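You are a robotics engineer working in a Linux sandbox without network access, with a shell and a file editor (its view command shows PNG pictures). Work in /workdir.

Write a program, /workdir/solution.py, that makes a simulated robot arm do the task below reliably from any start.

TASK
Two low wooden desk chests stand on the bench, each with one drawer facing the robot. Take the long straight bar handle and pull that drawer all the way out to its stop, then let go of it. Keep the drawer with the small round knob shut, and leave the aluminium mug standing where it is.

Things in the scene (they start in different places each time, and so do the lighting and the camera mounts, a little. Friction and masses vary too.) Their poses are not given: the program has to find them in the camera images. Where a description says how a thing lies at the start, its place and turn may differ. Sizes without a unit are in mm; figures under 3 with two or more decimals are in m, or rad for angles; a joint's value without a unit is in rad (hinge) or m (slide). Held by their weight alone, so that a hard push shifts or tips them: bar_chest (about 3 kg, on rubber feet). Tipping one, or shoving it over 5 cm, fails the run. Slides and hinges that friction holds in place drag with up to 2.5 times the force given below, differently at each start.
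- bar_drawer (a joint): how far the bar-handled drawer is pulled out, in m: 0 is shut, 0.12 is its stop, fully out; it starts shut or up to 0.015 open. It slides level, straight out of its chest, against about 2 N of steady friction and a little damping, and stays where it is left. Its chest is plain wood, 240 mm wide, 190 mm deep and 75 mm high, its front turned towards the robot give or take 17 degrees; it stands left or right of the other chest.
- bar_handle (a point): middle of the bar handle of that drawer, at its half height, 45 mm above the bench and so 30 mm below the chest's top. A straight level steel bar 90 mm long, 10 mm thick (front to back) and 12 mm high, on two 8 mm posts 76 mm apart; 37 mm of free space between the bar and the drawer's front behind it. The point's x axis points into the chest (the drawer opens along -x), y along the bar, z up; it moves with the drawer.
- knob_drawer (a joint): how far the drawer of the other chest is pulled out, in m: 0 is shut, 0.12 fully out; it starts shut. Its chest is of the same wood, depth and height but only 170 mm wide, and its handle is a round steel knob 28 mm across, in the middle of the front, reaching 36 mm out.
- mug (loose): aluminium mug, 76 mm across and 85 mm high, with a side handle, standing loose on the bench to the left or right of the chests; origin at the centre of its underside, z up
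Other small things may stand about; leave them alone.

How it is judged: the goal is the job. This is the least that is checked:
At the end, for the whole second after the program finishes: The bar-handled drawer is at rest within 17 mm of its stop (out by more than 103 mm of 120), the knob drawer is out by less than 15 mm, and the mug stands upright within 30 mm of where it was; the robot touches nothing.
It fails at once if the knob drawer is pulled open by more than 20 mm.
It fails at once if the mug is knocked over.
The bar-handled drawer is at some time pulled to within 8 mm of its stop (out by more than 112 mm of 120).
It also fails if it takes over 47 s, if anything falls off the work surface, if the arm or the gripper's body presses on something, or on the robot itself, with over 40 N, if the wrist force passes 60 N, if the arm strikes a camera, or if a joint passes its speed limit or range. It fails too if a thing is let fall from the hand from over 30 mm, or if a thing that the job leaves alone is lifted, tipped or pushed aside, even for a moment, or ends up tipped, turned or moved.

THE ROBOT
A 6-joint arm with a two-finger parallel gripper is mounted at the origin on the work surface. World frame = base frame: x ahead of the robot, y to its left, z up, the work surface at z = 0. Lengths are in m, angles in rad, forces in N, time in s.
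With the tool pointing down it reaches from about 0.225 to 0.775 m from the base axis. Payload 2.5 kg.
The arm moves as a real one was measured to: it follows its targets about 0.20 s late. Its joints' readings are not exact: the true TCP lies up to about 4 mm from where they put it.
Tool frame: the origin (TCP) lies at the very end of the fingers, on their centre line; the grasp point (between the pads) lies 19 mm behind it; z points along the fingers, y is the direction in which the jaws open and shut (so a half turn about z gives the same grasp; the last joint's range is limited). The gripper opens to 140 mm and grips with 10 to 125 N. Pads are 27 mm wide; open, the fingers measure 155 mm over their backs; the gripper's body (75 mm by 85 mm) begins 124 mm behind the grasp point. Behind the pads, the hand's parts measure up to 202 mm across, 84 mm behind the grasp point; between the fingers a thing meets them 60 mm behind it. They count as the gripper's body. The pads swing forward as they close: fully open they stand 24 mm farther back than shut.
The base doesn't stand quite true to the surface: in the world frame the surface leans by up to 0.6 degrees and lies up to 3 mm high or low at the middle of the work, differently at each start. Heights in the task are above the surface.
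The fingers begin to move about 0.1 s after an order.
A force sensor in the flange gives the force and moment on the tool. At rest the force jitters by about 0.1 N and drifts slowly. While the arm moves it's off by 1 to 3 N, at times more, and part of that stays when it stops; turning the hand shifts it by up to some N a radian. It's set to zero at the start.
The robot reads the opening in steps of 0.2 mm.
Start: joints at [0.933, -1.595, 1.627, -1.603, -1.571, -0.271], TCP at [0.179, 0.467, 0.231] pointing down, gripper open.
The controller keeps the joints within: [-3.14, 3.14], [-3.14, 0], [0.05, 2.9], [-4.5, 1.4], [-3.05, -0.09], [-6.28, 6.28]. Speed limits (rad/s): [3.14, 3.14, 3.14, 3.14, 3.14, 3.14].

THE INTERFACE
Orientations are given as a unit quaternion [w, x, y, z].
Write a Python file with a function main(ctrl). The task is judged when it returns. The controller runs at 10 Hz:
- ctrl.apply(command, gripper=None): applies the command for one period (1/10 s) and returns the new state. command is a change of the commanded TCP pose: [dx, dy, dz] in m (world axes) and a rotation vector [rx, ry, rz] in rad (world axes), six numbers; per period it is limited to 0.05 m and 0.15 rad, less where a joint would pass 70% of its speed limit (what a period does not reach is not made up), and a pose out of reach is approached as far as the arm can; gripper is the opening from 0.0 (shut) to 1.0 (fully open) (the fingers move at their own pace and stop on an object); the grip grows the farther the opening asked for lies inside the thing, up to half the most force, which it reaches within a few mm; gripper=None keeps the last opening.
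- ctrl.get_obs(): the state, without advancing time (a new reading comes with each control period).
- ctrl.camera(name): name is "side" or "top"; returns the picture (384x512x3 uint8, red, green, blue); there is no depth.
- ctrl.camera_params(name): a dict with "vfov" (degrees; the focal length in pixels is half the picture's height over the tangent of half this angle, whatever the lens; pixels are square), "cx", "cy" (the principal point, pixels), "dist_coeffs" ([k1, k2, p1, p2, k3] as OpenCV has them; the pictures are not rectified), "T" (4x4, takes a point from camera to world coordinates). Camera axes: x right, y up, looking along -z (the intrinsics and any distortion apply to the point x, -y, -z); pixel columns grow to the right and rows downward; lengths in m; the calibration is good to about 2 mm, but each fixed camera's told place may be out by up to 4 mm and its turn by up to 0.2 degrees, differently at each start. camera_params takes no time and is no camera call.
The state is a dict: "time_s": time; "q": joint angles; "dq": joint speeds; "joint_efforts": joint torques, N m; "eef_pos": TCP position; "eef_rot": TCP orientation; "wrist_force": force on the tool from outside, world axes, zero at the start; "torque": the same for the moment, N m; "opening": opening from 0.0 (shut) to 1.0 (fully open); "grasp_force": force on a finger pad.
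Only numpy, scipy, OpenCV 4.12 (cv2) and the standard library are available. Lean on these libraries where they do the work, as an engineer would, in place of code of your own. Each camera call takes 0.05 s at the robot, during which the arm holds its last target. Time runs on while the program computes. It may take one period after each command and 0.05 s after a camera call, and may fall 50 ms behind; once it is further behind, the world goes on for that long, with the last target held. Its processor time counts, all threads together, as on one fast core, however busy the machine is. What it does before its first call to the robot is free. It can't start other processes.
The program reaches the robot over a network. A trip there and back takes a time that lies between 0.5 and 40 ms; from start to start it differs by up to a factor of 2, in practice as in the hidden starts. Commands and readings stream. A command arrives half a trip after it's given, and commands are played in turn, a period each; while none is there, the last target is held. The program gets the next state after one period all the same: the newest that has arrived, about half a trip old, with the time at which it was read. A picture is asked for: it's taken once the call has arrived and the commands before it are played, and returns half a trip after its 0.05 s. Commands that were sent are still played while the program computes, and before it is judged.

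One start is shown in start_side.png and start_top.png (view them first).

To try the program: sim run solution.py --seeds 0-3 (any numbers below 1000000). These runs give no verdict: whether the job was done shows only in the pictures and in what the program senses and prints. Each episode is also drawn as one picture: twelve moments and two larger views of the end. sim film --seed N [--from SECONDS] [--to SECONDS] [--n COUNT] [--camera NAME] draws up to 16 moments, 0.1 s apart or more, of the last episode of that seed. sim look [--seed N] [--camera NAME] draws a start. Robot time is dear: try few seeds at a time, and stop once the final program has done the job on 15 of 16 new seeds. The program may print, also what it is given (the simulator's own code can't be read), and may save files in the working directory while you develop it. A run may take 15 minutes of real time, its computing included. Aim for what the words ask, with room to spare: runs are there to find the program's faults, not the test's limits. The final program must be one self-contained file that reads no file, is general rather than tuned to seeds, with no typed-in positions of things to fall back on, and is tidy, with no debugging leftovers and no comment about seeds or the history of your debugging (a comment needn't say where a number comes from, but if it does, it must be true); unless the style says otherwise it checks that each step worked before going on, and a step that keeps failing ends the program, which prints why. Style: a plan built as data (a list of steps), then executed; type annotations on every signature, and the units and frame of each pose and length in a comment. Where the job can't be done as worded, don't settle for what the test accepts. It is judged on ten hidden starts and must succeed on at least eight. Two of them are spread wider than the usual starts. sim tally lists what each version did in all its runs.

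View /workdir/start_side.png

View /workdir/start_top.png

```bash
cd /workdir; ls -la; sim --help; python3 -c "import cv2, scipy; print(cv2.__version__, scipy.__version__)"; nproc
```

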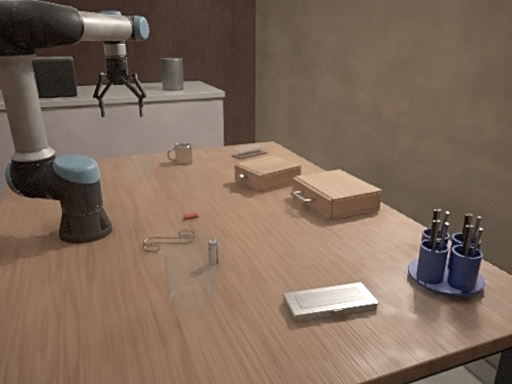

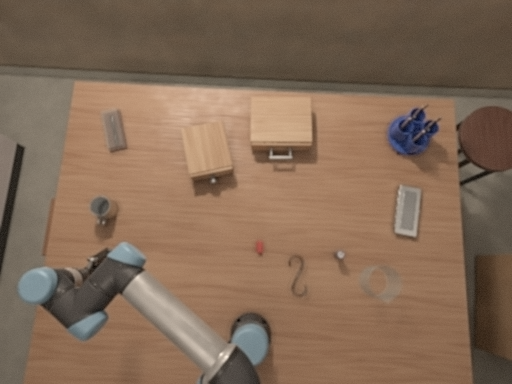

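```text
total 520
drwxr-xr-x  3 agent agent   4096 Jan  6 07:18 .
drwxr-xr-x 23 root  root    4096 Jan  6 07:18 ..
drwxr-xr-x  2 agent agent   4096 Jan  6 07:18 pics
-rw-r--r--  1 agent agent 266389 Jan  1  1970 start_side.png
-rw-r--r--  1 agent agent 246218 Jan  1  1970 start_top.png
usage: sim [-h] {run,look,film,tally} ...

positional arguments:
  {run,look,film,tally}

options:
  -h, --help            show this help message and exit
4.12.0 1.16.1
4
```

```bash
cd /workdir; sim run --help; sim look --help; sim film --help; ls pics
cat > cap.py <<'E'
import numpy as np, cv2, pickle, time, os
def main(ctrl):
    d={}
    for n in ("top","side"):
        d[n]=[ctrl.camera(n) for _ in range(2)]; d[n+"_p"]=ctrl.camera_params(n)
    d["obs"]=ctrl.get_obs()
    print(d["top_p"],d["side_p"],d["obs"])
    os.makedirs("data",exist_ok=True)
    pickle.dump(d,open("data/c%d.pkl"%len(os.listdir("data")),"wb"))
E
time sim run cap.py --seeds 0-1
```

```text
usage: sim run [-h] [--seeds SEEDS] [--film] program

positional arguments:
  program

options:
  -h, --help     show this help message and exit
  --seeds SEEDS
  --film
usage: sim look [-h] [--seed SEED] [--camera CAMERA]

options:
  -h, --help       show this help message and exit
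  --seed SEED
  --camera CAMERA
usage: sim film [-h] [--seed SEED] [--from START] [--to STOP] [--n N]
                [--camera CAMERA]

options:
  -h, --help       show this help message and exit
  --seed SEED
  --from START
  --to STOP
  --n N
  --camera CAMERA
seed 0: ran (1.66 s)
  peaks (forces smoothed over 0.04 s; joint_speed as a share of its limit): {'wrist_N': 0.02, 'joint_speed': 0.0}
  printed:
    {'vfov': 54.7338166355951, 'cx': 256.17487531287424, 'cy': 191.7391963184175, 'dist_coeffs': array([0.02907746, 0.        , 0.        , 0.        , 0.        ]), 'T': array([[-0.01949429,  0.97368445, -0.22706509,  0.21594208],
           [-0.9997803 , -0.02073397, -0.00307549, -0.01704951],
           [-0.00770252,  0.22695525,  0.97387473,  1.42607684],
           [ 0.        ,  0.        ,  0.        ,  1.        ]])} {'vfov': 47.869608065651754, 'cx': 249.9918667613822, 'cy': 186.97873568766562, 'dist_coeffs': array([0.01824707, 0.        , 0.        , 0.        , 0.        ]), 'T': array([[ 0.92581934,  0.12054476, -0.35822829,  0.01669949],
           [-0.37788182,  0.3152465 , -0.87053143, -1.28080787],
           [ 0.00799221,  0.9413228 ,  0.33741298,  0.55287516],
           [ 0.        ,  0.        ,  0.        ,  1.        ]])} {'time_s': 0.3417, 'q': array([ 0.932724, -1.594488,  1.627188, -1.603488, -1.5708  , -0.271284]), 'dq': array([-4.50749554e-04, -3.26370575e-04,  6.09909387e-04,  3.10714341e-05,
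           -5.00403687e-04,  9.56633988e-05]), 'joint_efforts': array([-1.27802923e-02, -2.29660862e+01, -2.36906223e+01, -2.61677426e+00,
           -1.00399019e-02,  1.81317202e-03]), 'eef_pos': array([0.17930149, 0.46675515, 0.23119778]), 'eef_rot': array([ 3.08903030e-06,  8.24202415e-01,  5.66295311e-01, -3.34138879e-06]), 'wrist_force': array([-0.08194676,  0.02017807,  0.12660583]), 'torque': array([ 0.00123116, -0.01100978,  0.00064063]), 'grasp_force': 0.0, 'opening': 1.0006857142857142}
seed 1: ran (1.62 s)
  peaks (forces smoothed over 0.04 s; joint_speed as a share of its limit): {'wrist_N': 0.03, 'joint_speed': 0.0}
  printed:
    {'vfov': 54.7338166355951, 'cx': 256.17487531287424, 'cy': 191.7391963184175, 'dist_coeffs': array([0.02907746, 0.        , 0.        , 0.        , 0.        ]), 'T': array([[-3.52053177e-02,  9.73735663e-01, -2.24943203e-01,
             2.12652404e-01],
           [-9.99349719e-01, -3.60559722e-02,  3.26475330e-04,
             1.49902971e-03],
           [-7.79264521e-03,  2.24808421e-01,  9.74371823e-01,
             1.44859295e+00],
           [ 0.00000000e+00,  0.00000000e+00,  0.00000000e+00,
             1.00000000e+00]])} {'vfov': 47.869608065651754, 'cx': 249.9918667613822, 'cy': 186.97873568766562, 'dist_coeffs': array([0.01824707, 0.        , 0.        , 0.        , 0.        ]), 'T': array([[ 0.92088831,  0.16656626, -0.35244914,  0.02086842],
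           [-0.38845859,  0.31642385, -0.86543392, -1.26285979],
           [-0.03262878,  0.93387988,  0.35609512,  0.5761827 ],
           [ 0.        ,  0.        ,  0.        ,  1.        ]])} {'time_s': 0.3083, 'q': array([ 0.9327  , -1.594548,  1.627236, -1.603512, -1.5708  , -0.271296]), 'dq': array([ 1.19473682e-04, -5.86895730e-04,  7.34379836e-05, -2.11440716e-04,
            1.30546019e-04,  2.74548474e-04]), 'joint_efforts': array([-2.36430855e-01, -2.25451168e+01, -2.37071303e+01, -2.62749864e+00,
           -1.93391536e-02,  2.65029994e-03]), 'eef_pos': array([0.17930497, 0.46674044, 0.23120548]), 'eef_rot': array([-2.75575711e-06,  8.24205813e-01,  5.66290366e-01,  1.36832190e-05]), 'wrist_force': array([ 0.03799672,  0.17300114, -0.06806953]), 'torque': array([-0.00446923,  0.00931083,  0.00738369]), 'grasp_force': 0.0, 'opening': 1.0006857142857142}
2 run

real	0m6.009s
user	0m0.040s
sys	0m0.025s
```

```bash
cd /workdir; sed -i '/print/d' cap.py; sed -i 's/range(2)/range(3)/' cap.py; sim run cap.py --seeds 2-11 | grep -c ran; ls data pics; sim look --seed 20; sim look --seed 20 --camera top; ls pics
cat > mont.py <<'E'
import pickle,cv2,numpy as np
for n,(x0,x1,y0,y1) in (("top",(60,440,50,290)),("side",(130,510,90,330))):
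    ims=[pickle.load(open(f"data/c{i}.pkl","rb"))[n][0][y0:y1,x0:x1,::-1] for i in range(12)]
    m=np.vstack([np.hstack(ims[i:i+3]) for i in range(0,12,3)])
    cv2.imwrite(f"m_{n}.png",cv2.resize(m,None,fx=1.5,fy=1.5,interpolation=cv2.INTER_CUBIC))
E
python3 mont.py
```

View /workdir/m_top.png

View /workdir/m_side.png

```text
10
data:
c0.pkl
c1.pkl
c10.pkl
c11.pkl
c2.pkl
c3.pkl
c4.pkl
c5.pkl
c6.pkl
c7.pkl
c8.pkl
c9.pkl

pics:
picture: /workdir/pics/look_1.png
picture: /workdir/pics/look_2.png
look_1.png
look_2.png
```

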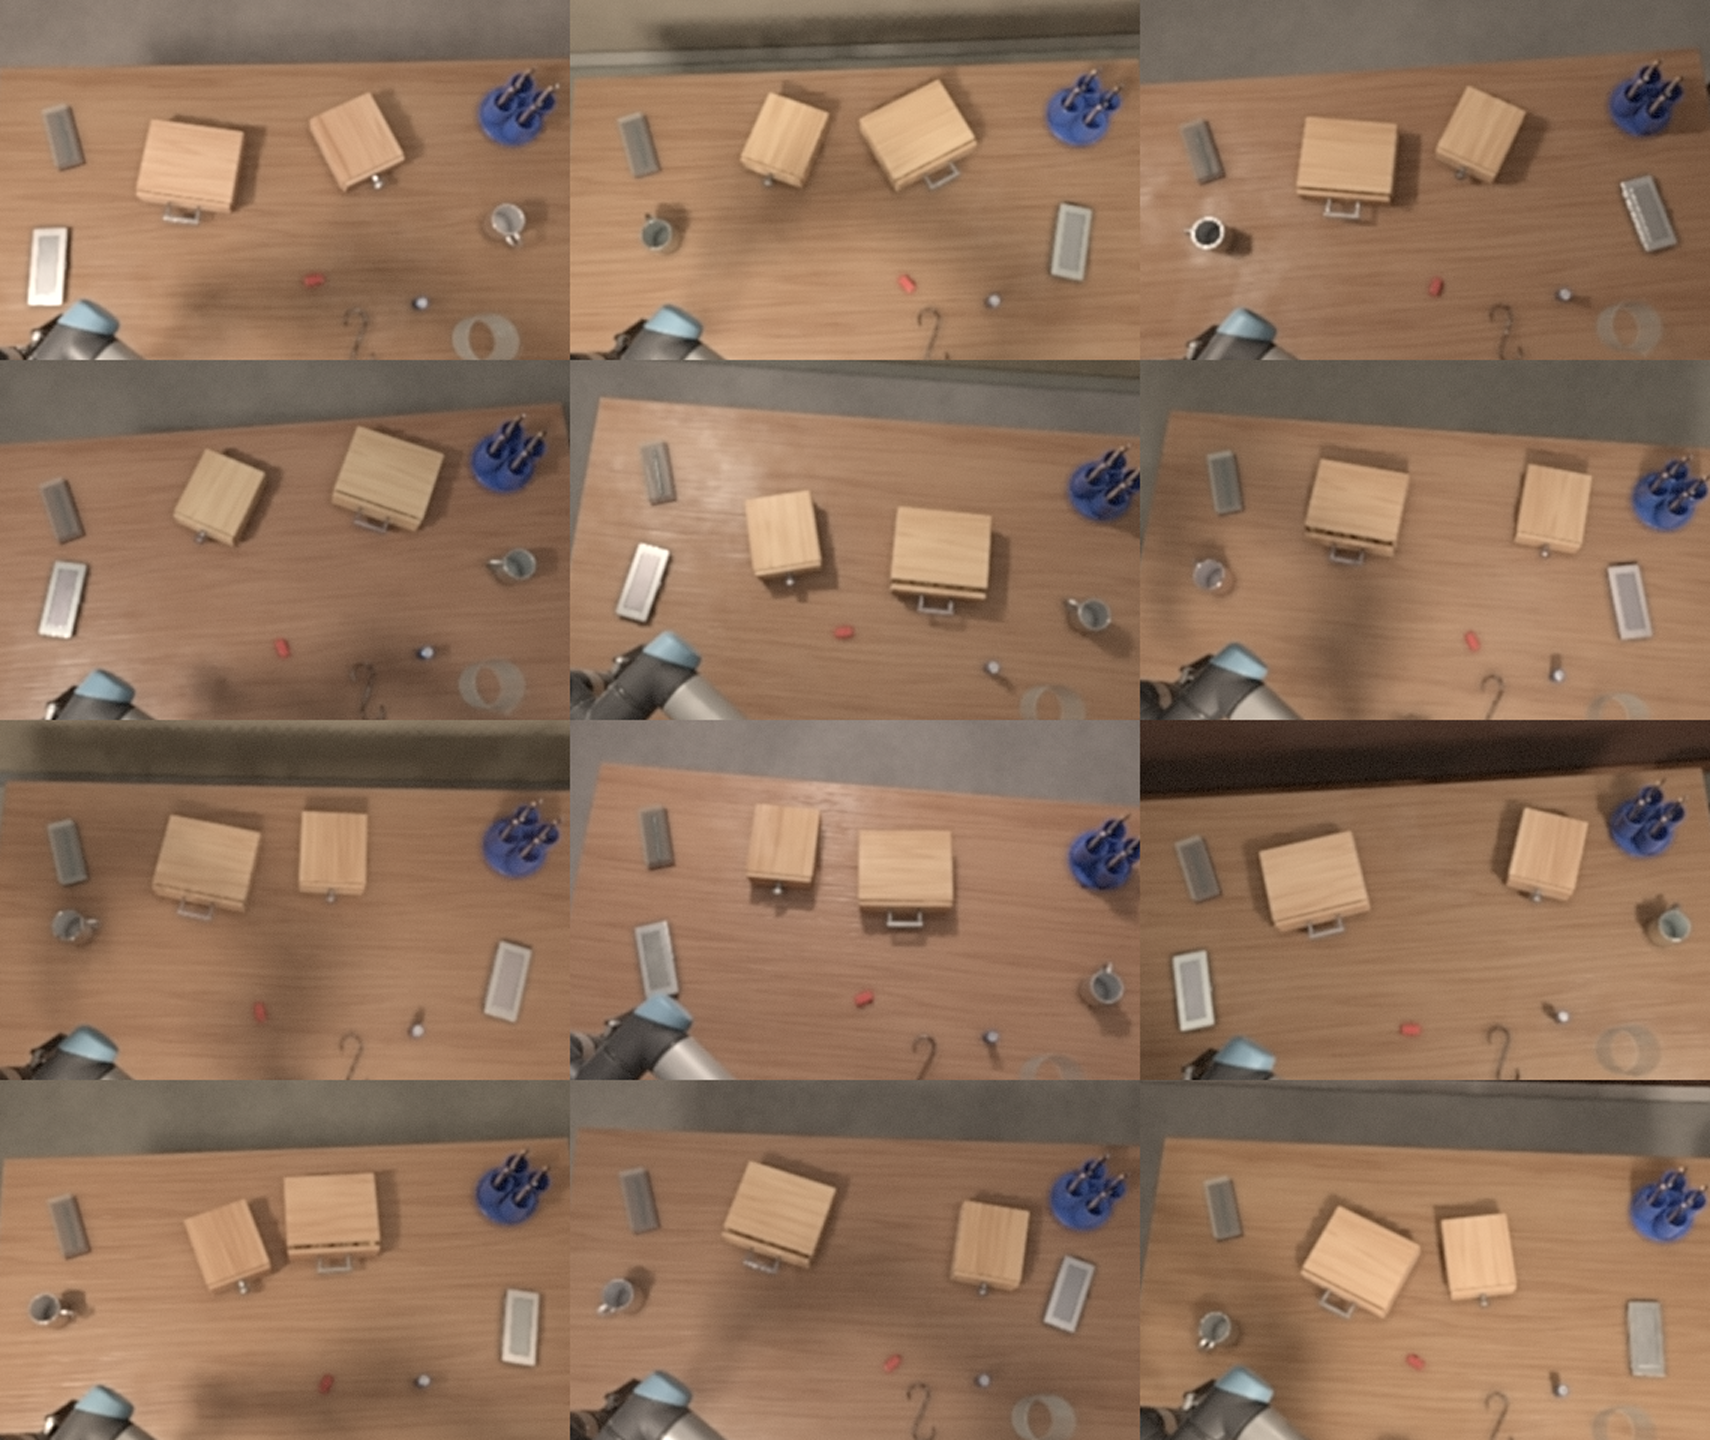

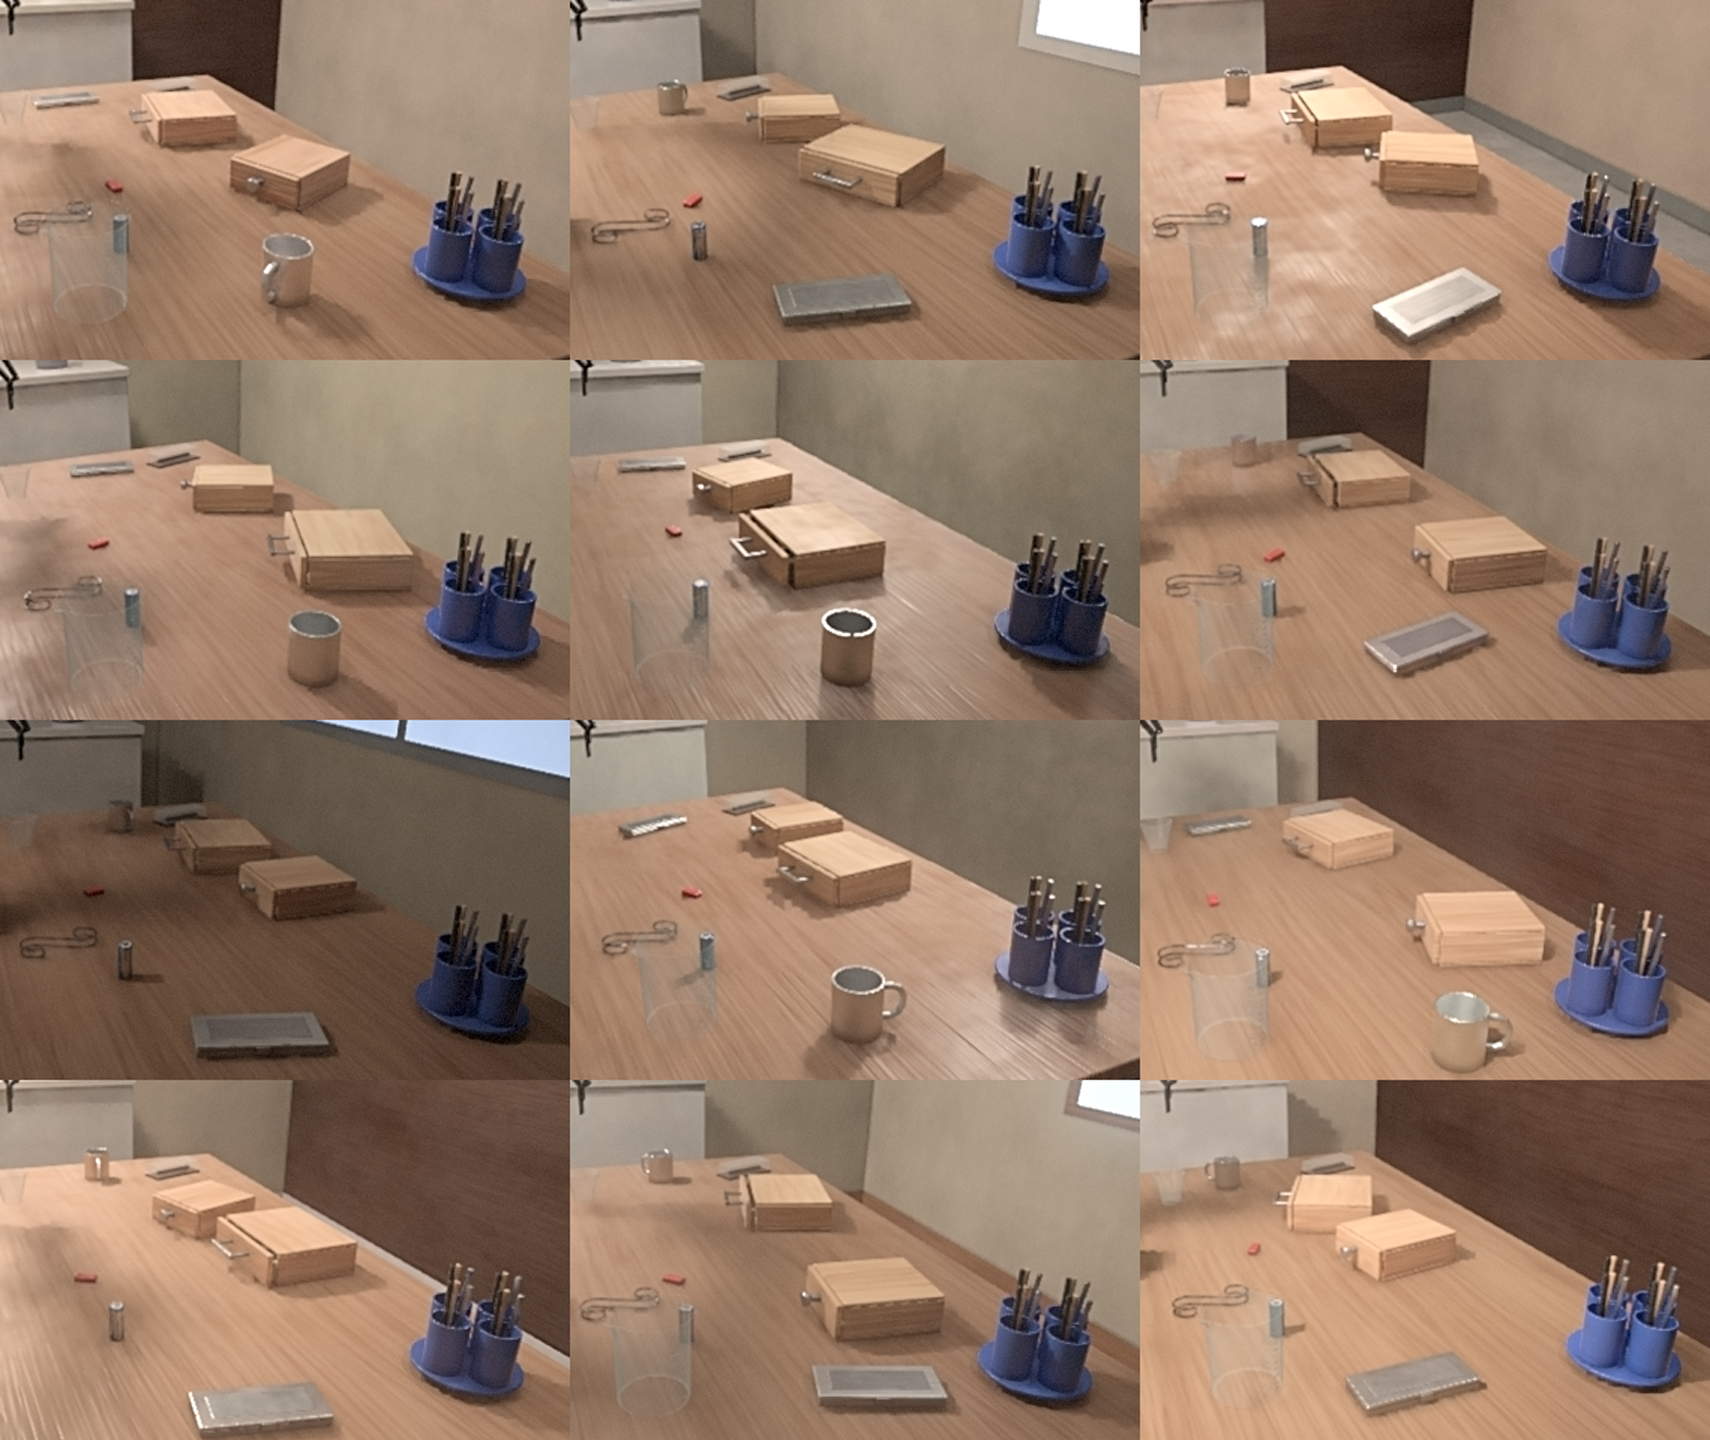

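```bash
cd /workdir; cat > rect.py <<'E'
import pickle,cv2,numpy as np
def proj(p,P):
    T=np.array(p["T"]);c=(P-T[:3,3])@T[:3,:3]
    x=c[...,0]/-c[...,2];y=-c[...,1]/-c[...,2];k=p["dist_coeffs"][0];r=1+k*(x*x+y*y)
    f=192/np.tan(np.radians(p["vfov"])/2)
    return np.stack([p["cx"]+f*x*r,p["cy"]+f*y*r],-1).astype(np.float32)
if __name__=="__main__":
  X,Y=np.meshgrid(np.arange(.9,.4,-.0015),np.arange(.5,-.55,-.0015),indexing="ij")
  ims=[];cs=[]
  for i in range(12):
    d=pickle.load(open(f"data/c{i}.pkl","rb"));im=np.mean(d["top"],0).astype(np.float32)
    print(np.std(d["top"][0].astype(float)-d["top"][1])/1.41)
    r=cv2.remap(im,proj(d["top_p"],np.stack([X,Y,0*X+.075],-1)),None,cv2.INTER_CUBIC)
    ims.append(r[...,::-1]); s=np.log(r[...,2]+3)-np.log(r[...,0]+3); cs.append((s-np.median(s))*400+100)
  cv2.imwrite("r.png",np.vstack([np.hstack(ims[i:i+3]) for i in range(0,12,3)]))
  cv2.imwrite("r2.png",np.vstack([np.hstack(cs[i:i+3]) for i in range(0,12,3)]))
E
python3 rect.py
```

View /workdir/r.png

View /workdir/r2.png

```text
1.7979426696201484
1.7377888968608728
2.0643514650943198
2.0383881279293936
1.964232589180649
1.868956356143945
1.8935185420759504
1.9235750042460869
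2.297772147719892
1.9218780964472302
1.9711748174254597
2.009206710467808
[ WARN:0@0.507] global loadsave.cpp:1063 imwrite_ Unsupported depth image for selected encoder is fallbacked to CV_8U.
```

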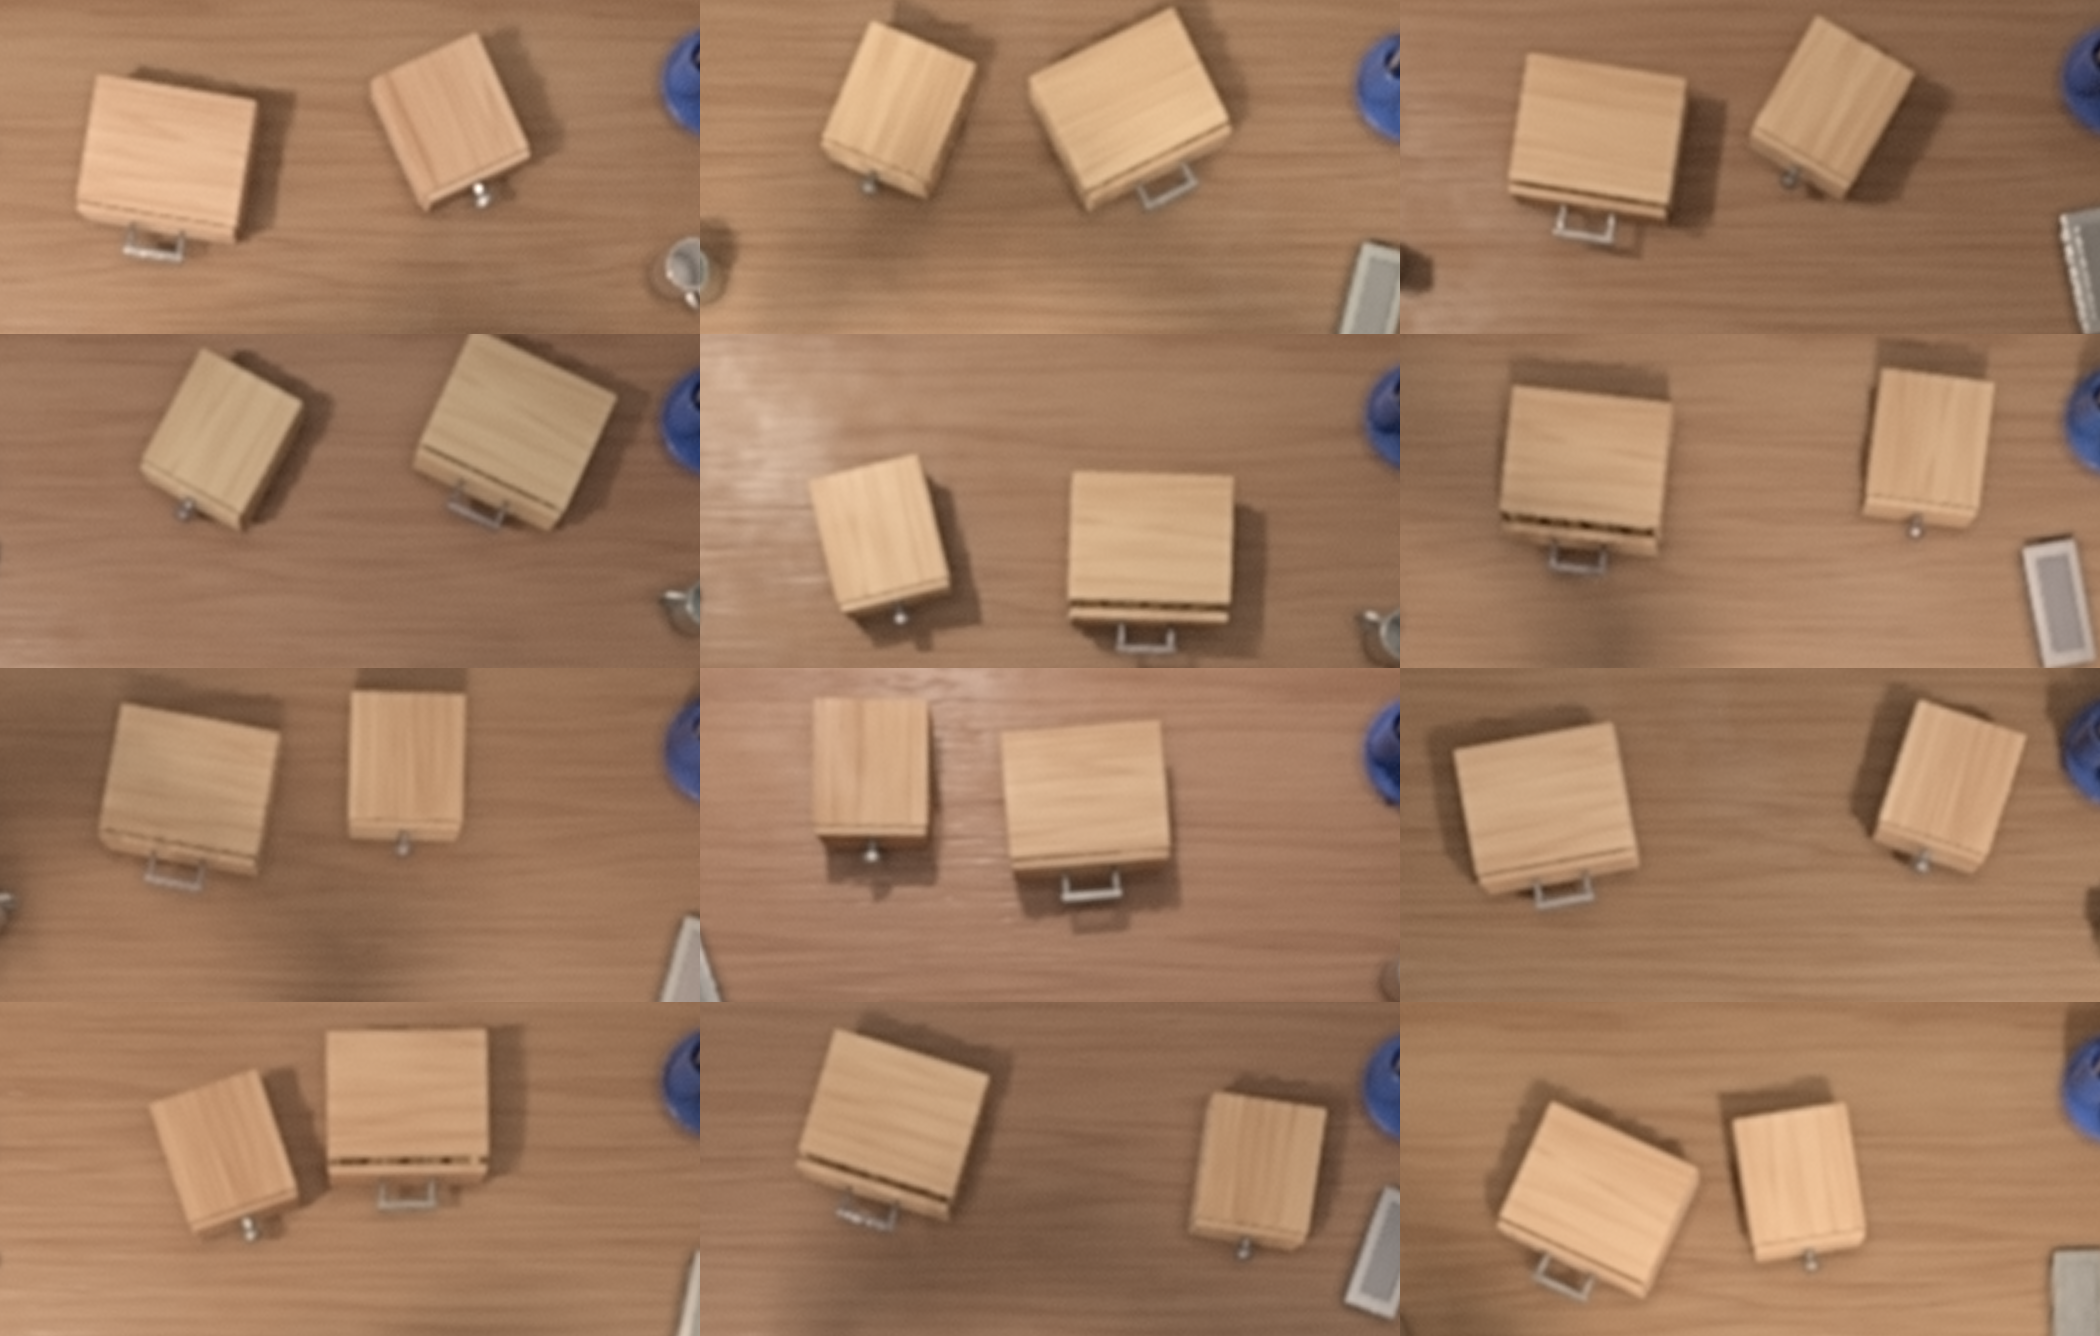

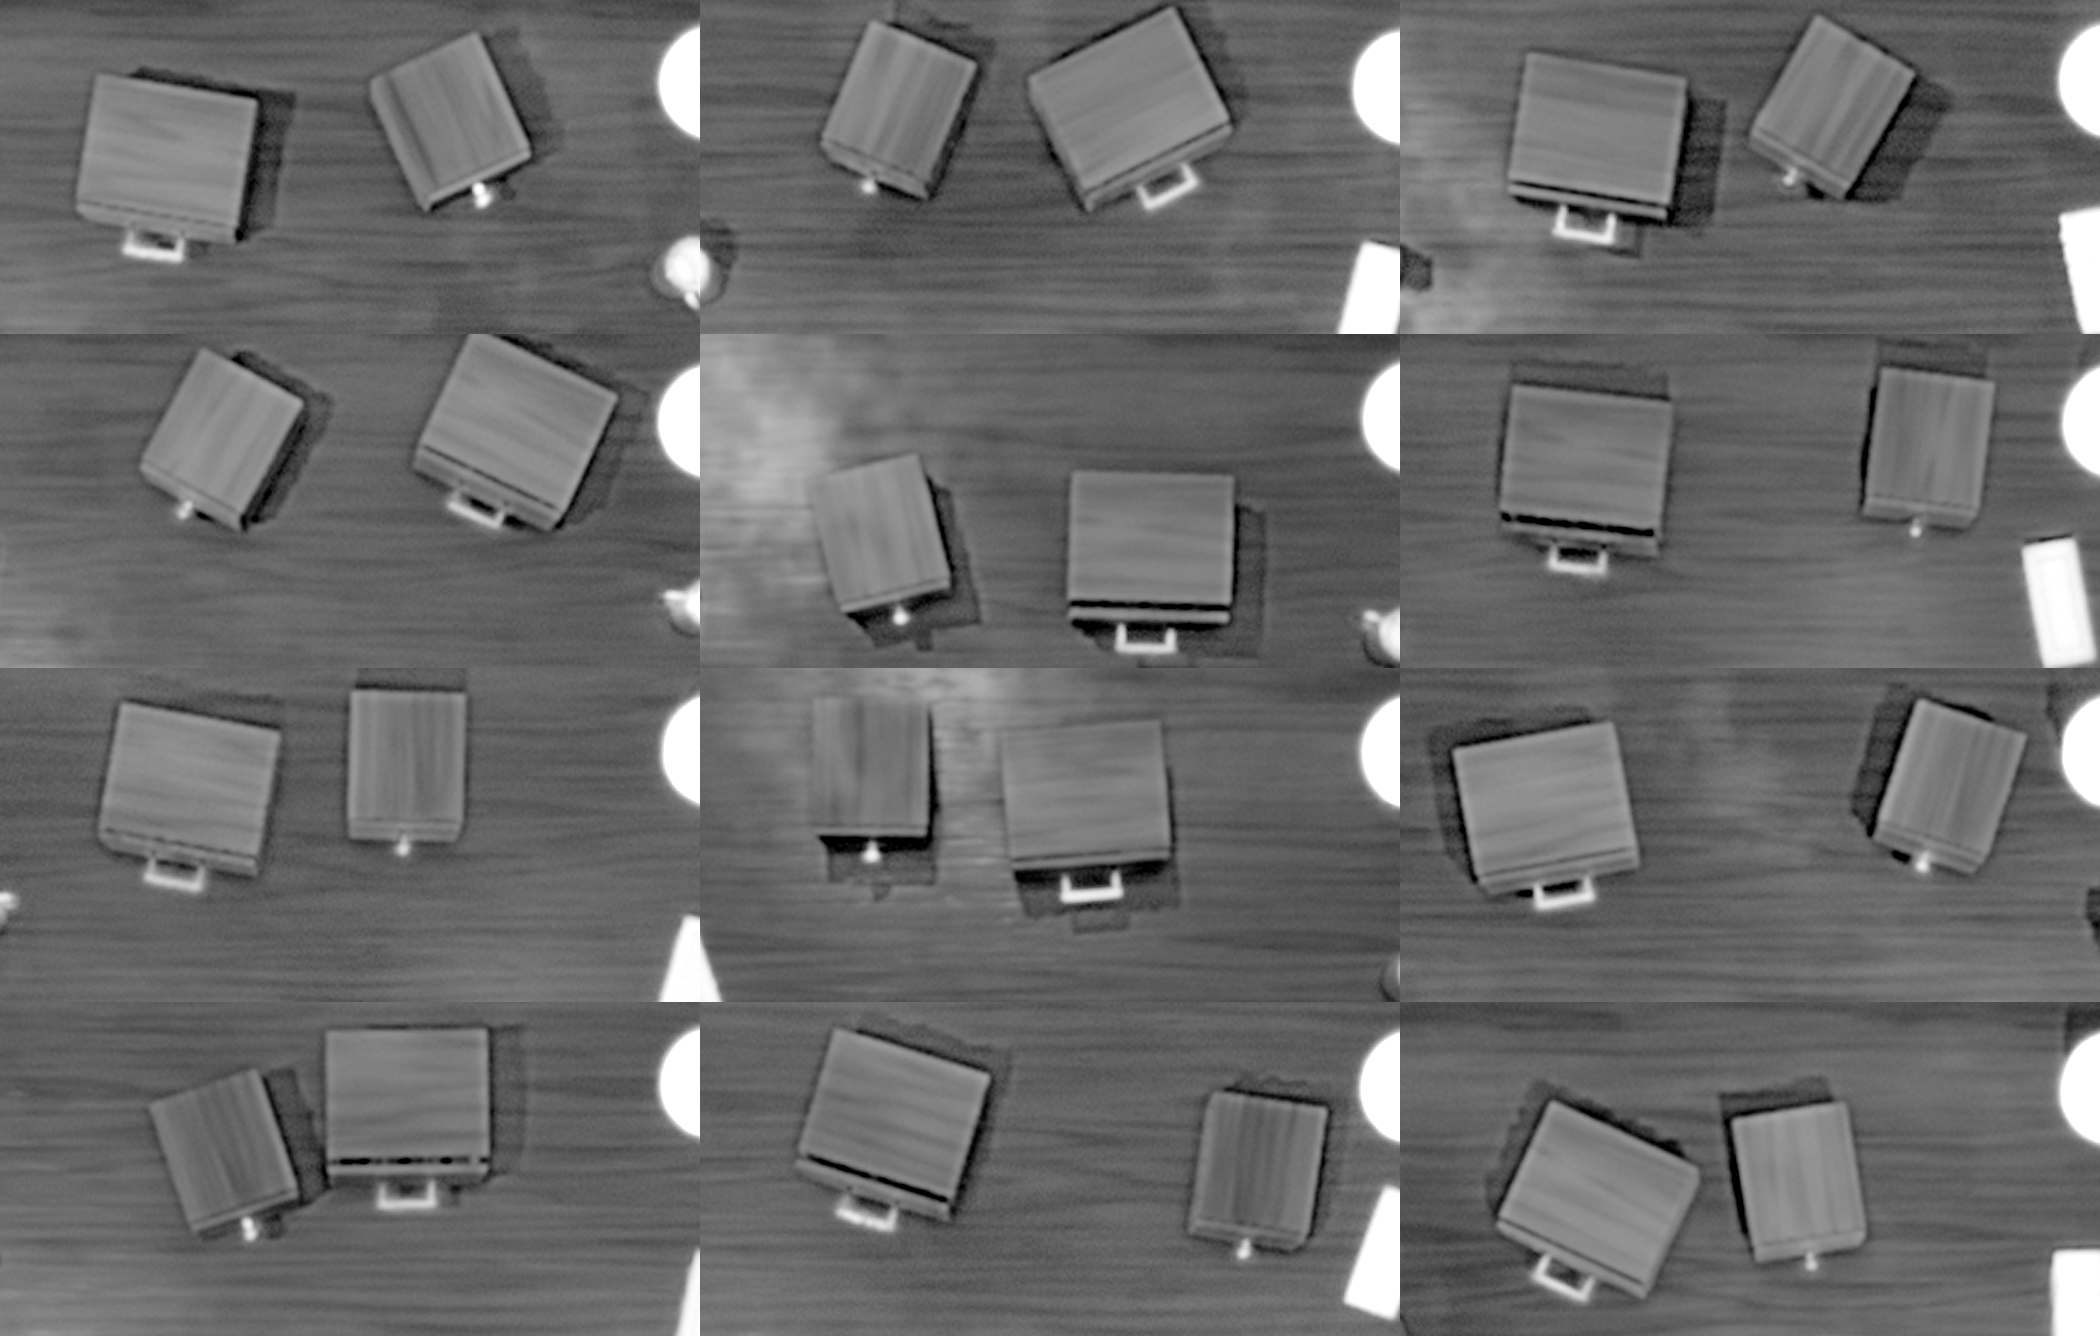

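```bash
cd /workdir; cat > solution.py <<'E'
"""Pull the bar-handled drawer out to its stop, then let go of it.

The bar is found in the top camera, pinched from above, and pulled until the
wrist feels the stop. A last picture confirms that the drawer is out.

Units are m, rad, N and s. Frames:
  world   the robot's base: x ahead, y left, z up, the bench at z = 0
  handle  origin on the bench below the bar's middle: x into the chest, y along the bar, z up
"""
from dataclasses import dataclass, field
from typing import Any, Callable, Optional

import cv2
import numpy as np
from scipy.ndimage import gaussian_filter1d
from scipy.spatial.transform import Rotation

# The chest and its handle (m, handle frame).
CHEST_WIDTH = 0.240
CHEST_DEPTH = 0.190
CHEST_HEIGHT = 0.075
BAR_HEIGHT = 0.045          # of the bar's middle
BAR_LENGTH = 0.090
BAR_THICKNESS = 0.010
BAR_GAP = 0.037             # free space between the bar and the drawer's front
POST_SPACING = 0.076
POST_WIDTH = 0.008
BAR_TO_BACK = 0.244         # from the bar's middle to the chest's back, drawer shut
TRAVEL = 0.120              # from shut to the stop

# The search in the top camera.
SEARCH_X = (0.15, 0.90)     # m, world
SEARCH_Y = (-0.70, 0.70)    # m, world
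SEARCH_YAWS = np.radians(np.arange(-60, 61, 5))  # rad, of the handle's x about world z
MIN_HANDLE_MATCH = 0.45     # normalised correlation with the handle's outline
MIN_EDGE_CONTRAST = 0.02    # change of log brightness over 4 mm, at the chest's weakest edge


class StepFailed(Exception):
    """A step's check did not pass; the message says why."""


# ---------------------------------------------------------------- perception

@dataclass(frozen=True)
class Handle:
    """Where the bar is, and how far its drawer is out."""
    xy: np.ndarray          # m, world: the bar's middle
    yaw: float              # rad, about world z: the direction into the chest
    out: float = 0.0        # m, from shut

    @property
    def axes(self) -> np.ndarray:
        """The rotation that takes handle-frame vectors to the world frame."""
        return Rotation.from_euler("z", self.yaw).as_matrix()

    def point(self, x: float, y: float, z: float) -> np.ndarray:
        """The world position (m) of a handle-frame point (m)."""
        return np.append(self.xy, 0.0) + self.axes @ [x, y, z]


class View:
    """A picture that can be resampled on level planes of the world."""

    def __init__(self, picture: np.ndarray, params: dict[str, Any]) -> None:
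        log_rgb = np.log(picture.astype(np.float32) + 3.0)
        self.brightness = log_rgb[..., 1].copy()
        self.steel = log_rgb[..., 2] - log_rgb[..., 0]  # steel is bluer than wood, lit or shaded
        focal = picture.shape[0] / 2 / np.tan(np.radians(params["vfov"]) / 2)
        self.intrinsics = np.array([[focal, 0, params["cx"]], [0, focal, params["cy"]], [0, 0, 1]])
        self.distortion = np.asarray(params["dist_coeffs"], float)
        self.from_world = np.diag([1.0, -1.0, -1.0, 1.0]) @ np.linalg.inv(params["T"])

    def patch(self, channel: np.ndarray, frame: Handle, xs: tuple[float, float],
              ys: tuple[float, float], z: float, cell: float) -> np.ndarray:
        """Resample the rectangle xs by ys at height z (m, in `frame`), `cell` m to a pixel.

        Rows run along the frame's x, columns along its y.
        """
        axes = frame.axes
        grid = np.eye(4)[:, [0, 1, 3]]
        grid[:3] = np.column_stack([axes[:, 1] * cell, axes[:, 0] * cell, frame.point(xs[0], ys[0], z)])
        to_camera = (self.from_world @ grid)[:3]
        size = (round((ys[1] - ys[0]) / cell) + 1, round((xs[1] - xs[0]) / cell) + 1)
        cols, rows = cv2.initUndistortRectifyMap(
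            self.intrinsics, self.distortion, np.linalg.inv(to_camera), np.eye(3), size, cv2.CV_32FC1)
        return cv2.remap(channel, cols, rows, cv2.INTER_CUBIC, borderMode=cv2.BORDER_REPLICATE)


def handle_template(yaw: float, cell: float) -> np.ndarray:
    """The blurred outline of bar and posts, centred on the bar, turned by yaw (rad), `cell` m to a pixel."""
    half = round(0.064 / cell)
    rows, cols = np.mgrid[-half:half + 1, -half:half + 1] * cell
    x = rows * np.cos(yaw) + cols * np.sin(yaw)
    y = cols * np.cos(yaw) - rows * np.sin(yaw)

    def band(offset: np.ndarray, width: float) -> np.ndarray:
        return np.clip((width / 2 - np.abs(offset)) / cell + 0.5, 0.0, 1.0)

    bar = band(x, BAR_THICKNESS) * band(y, BAR_LENGTH)
    posts = band(x - BAR_GAP / 2, BAR_GAP) * band(np.abs(y) - POST_SPACING / 2, POST_WIDTH)
    return cv2.GaussianBlur(np.maximum(bar, posts).astype(np.float32), (0, 0), 0.002 / cell)


def match_handle(view: View, frame: Handle, xs: tuple[float, float], ys: tuple[float, float],
                 yaws: np.ndarray, cell: float) -> np.ndarray:
    """Correlation with the handle for each yaw (rad) and each place in xs by ys (m), all in `frame`."""
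    templates = [handle_template(yaw, cell) for yaw in yaws]
    rim = templates[0].shape[0] // 2 * cell
    steel = view.patch(view.steel, frame, (xs[0] - rim, xs[1] + rim), (ys[0] - rim, ys[1] + rim),
                       BAR_HEIGHT, cell)
    ridges = steel - cv2.GaussianBlur(steel, (0, 0), 0.010 / cell)
    return np.array([
        cv2.matchTemplate(ridges, t - cv2.GaussianBlur(t, (0, 0), 0.010 / cell), cv2.TM_CCOEFF_NORMED)
        for t in templates])


def handle_candidates(view: View, count: int = 4) -> list[Handle]:
    """The places on the bench that look most like the handle, best first."""
    cell, apart = 0.003, 20  # m; pixels kept between candidates
    scores = match_handle(view, Handle(np.zeros(2), 0.0), SEARCH_X, SEARCH_Y, SEARCH_YAWS, cell)
    best = scores.max(axis=0)
    candidates = []
    for _ in range(count):
        col, row = cv2.minMaxLoc(best)[3]
        xy = np.array([SEARCH_X[0] + row * cell, SEARCH_Y[0] + col * cell])
        candidates.append(Handle(xy, float(SEARCH_YAWS[scores[:, row, col].argmax()])))
        cv2.circle(best, (col, row), apart, -1.0, cv2.FILLED)
    return candidates


def centre_on_bar(view: View, guess: Handle) -> tuple[Handle, float]:
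    """Refine the bar's place at the guessed yaw; also return how well it matches."""
    cell, span = 0.001, (-0.008, 0.008)  # m, handle frame
    scores = match_handle(view, guess, span, span, np.zeros(1), cell)[0]
    _, match, _, (col, row) = cv2.minMaxLoc(scores)
    return Handle(guess.point(span[0] + row * cell, span[0] + col * cell, 0.0)[:2], guess.yaw), match


def chest_edges(view: View, guess: Handle) -> tuple[np.ndarray, float]:
    """Contrast of the chest top's back, right and left edges, and the drawer's opening (m) they imply."""
    cell, slack, inset = 0.001, 0.030, 0.012  # m
    xs = (BAR_TO_BACK - CHEST_DEPTH - slack, BAR_TO_BACK + TRAVEL + slack)  # m, handle frame
    half = CHEST_WIDTH / 2 + slack
    top = view.patch(view.brightness, guess, xs, (-half, half), CHEST_HEIGHT, cell)
    depth, rim, margin = (round(length / cell) for length in (CHEST_DEPTH, slack, inset))

    def rise(profile: np.ndarray) -> np.ndarray:
        return gaussian_filter1d(profile, 0.002 / cell, order=1) * 0.004 / cell

    back = -rise(top[:, rim + margin:-rim - margin].mean(axis=1))
    back_row = depth + margin + int(back[depth + margin:-margin].argmax())
    across = rise(top[back_row - depth + margin:back_row - margin].mean(axis=0))
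    contrasts = np.array([back[back_row], across[:2 * rim].max(), -across[-2 * rim:].min()])
    return contrasts, xs[0] + back_row * cell - BAR_TO_BACK


def square_to_chest(view: View, guess: Handle) -> Handle:
    """Turn the guess to the yaw at which the chest's long straight edges are sharpest."""
    for span in np.radians([10.0, 2.0]):
        turned = [Handle(guess.xy, guess.yaw + turn) for turn in np.linspace(-span, span, 15)]
        guess = max(turned, key=lambda h: np.sqrt(np.abs(chest_edges(view, h)[0])).sum())
    return guess


def find_handle(view: View) -> Handle:
    """The bar handle that has a chest of the right size behind it."""
    for guess in handle_candidates(view):
        handle, match = centre_on_bar(view, square_to_chest(view, guess))
        contrasts, out = chest_edges(view, handle)
        if match > MIN_HANDLE_MATCH and contrasts.min() > MIN_EDGE_CONTRAST:
            return Handle(handle.xy, handle.yaw, out)
    raise StepFailed("the top camera shows no bar handle with a chest behind it")
E
cat > off.py <<'E'
import pickle,cv2,numpy as np,time,glob
from solution import *
cv2.setNumThreads(1)
tiles=[]
for i in range(12):
    d=pickle.load(open(f"data/c{i}.pkl","rb"));v=View(np.mean(d["top"],0),d["top_p"])
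    t=time.process_time();h=find_handle(v);t=time.process_time()-t
    s=""
    for g in handle_candidates(v,3):
        hh,m=centre_on_bar(v,square_to_chest(v,g));c,o=chest_edges(v,hh);s+=f" | {m:.2f} {c.round(2)}"
    print(i,h.xy.round(3),round(np.degrees(h.yaw),1),round(h.out,3),f"{t:.2f}",s)
    p=v.patch(np.mean(d["top"],0).astype(np.float32),h,(-.04,.3),(-.16,.16),.075,.001)[...,::-1].clip(0,255).astype(np.uint8).copy()
    b=round((h.out+BAR_TO_BACK+.04)*1000);cv2.rectangle(p,(40,b-190),(280,b),(0,255,0),1)
    q=v.patch(np.mean(d["top"],0).astype(np.float32),h,(-.04,.08),(-.16,.16),.045,.001)[...,::-1].clip(0,255).astype(np.uint8).copy()
    cv2.rectangle(q,(115,35),(205,45),(0,255,0),1)
    tiles.append(np.vstack([q,p]))
cv2.imwrite("r.png",np.vstack([np.hstack(tiles[i:i+6]) for i in (0,6)]))
E
python3 off.py; python3 -c "
import cv2;print(cv2.imread('pics/look_2.png').shape)"
```

View /workdir/r.png

```text
0 [0.527 0.277] -9.4 0.004 0.22  | 0.67 [0.29 0.31 0.15] | 0.26 [0.   0.01 0.  ] | 0.44 [0.   0.01 0.  ]
1 [ 0.618 -0.21 ] 26.0 0.003 0.24  | 0.72 [0.25 0.33 0.15] | 0.40 [0.07 0.07 0.01] | 0.39 [0.02 0.04 0.01]
2 [0.553 0.23 ] -9.1 0.009 0.31  | 0.56 [0.06 0.05 0.  ] | 0.58 [0.15 0.33 0.16] | 0.31 [0.   0.01 0.02]
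3 [ 0.638 -0.214] -25.0 0.002 0.28  | 0.56 [0.31 0.4  0.18] | 0.38 [0.   0.02 0.02] | 0.53 [0.1  0.01 0.04]
4 [ 0.433 -0.171] -1.9 0.015 0.23  | 0.55 [0.15 0.37 0.18] | 0.50 [0.07 0.   0.  ] | 0.47 [0.04 0.01 0.  ]
5 [0.555 0.241] -6.3 0.014 0.37  | 0.43 [0.08 0.04 0.01] | 0.48 [0.25 0.16 0.22] | 0.38 [0.01 0.01 0.01]
6 [0.585 0.246] -10.6 0.003 0.18  | 0.64 [0.28 0.18 0.2 ] | 0.48 [0.02 0.06 0.01] | 0.39 [-0.    0.01  0.  ]
7 [ 0.567 -0.089] 4.7 0.003 0.24  | 0.68 [0.1  0.22 0.11] | 0.42 [0.04 0.02 0.04] | 0.42 [0.   0.01 0.  ]
8 [0.558 0.258] 10.6 0.002 0.22  | 0.57 [0.33 0.21 0.38] | 0.58 [0.03 0.   0.06] | 0.32 [0.01 0.02 0.03]
9 [ 0.605 -0.112] 0.6 0.009 0.24  | 0.58 [0.17 0.28 0.15] | 0.44 [0.04 0.09 0.01] | 0.48 [0.17 0.   0.02]
10 [0.58  0.259] -17.0 0.016 0.28  | 0.46 [0.09 0.06 0.02] | 0.52 [0.34 0.33 0.17] | 0.45 [0.   0.01 0.01]
11 [0.479 0.266] -24.7 0.003 0.20  | 0.70 [0.33 0.12 0.31] | 0.47 [0.09 0.   0.  ] | 0.30 [0.03 0.01 0.  ]
(384, 512, 3)
```

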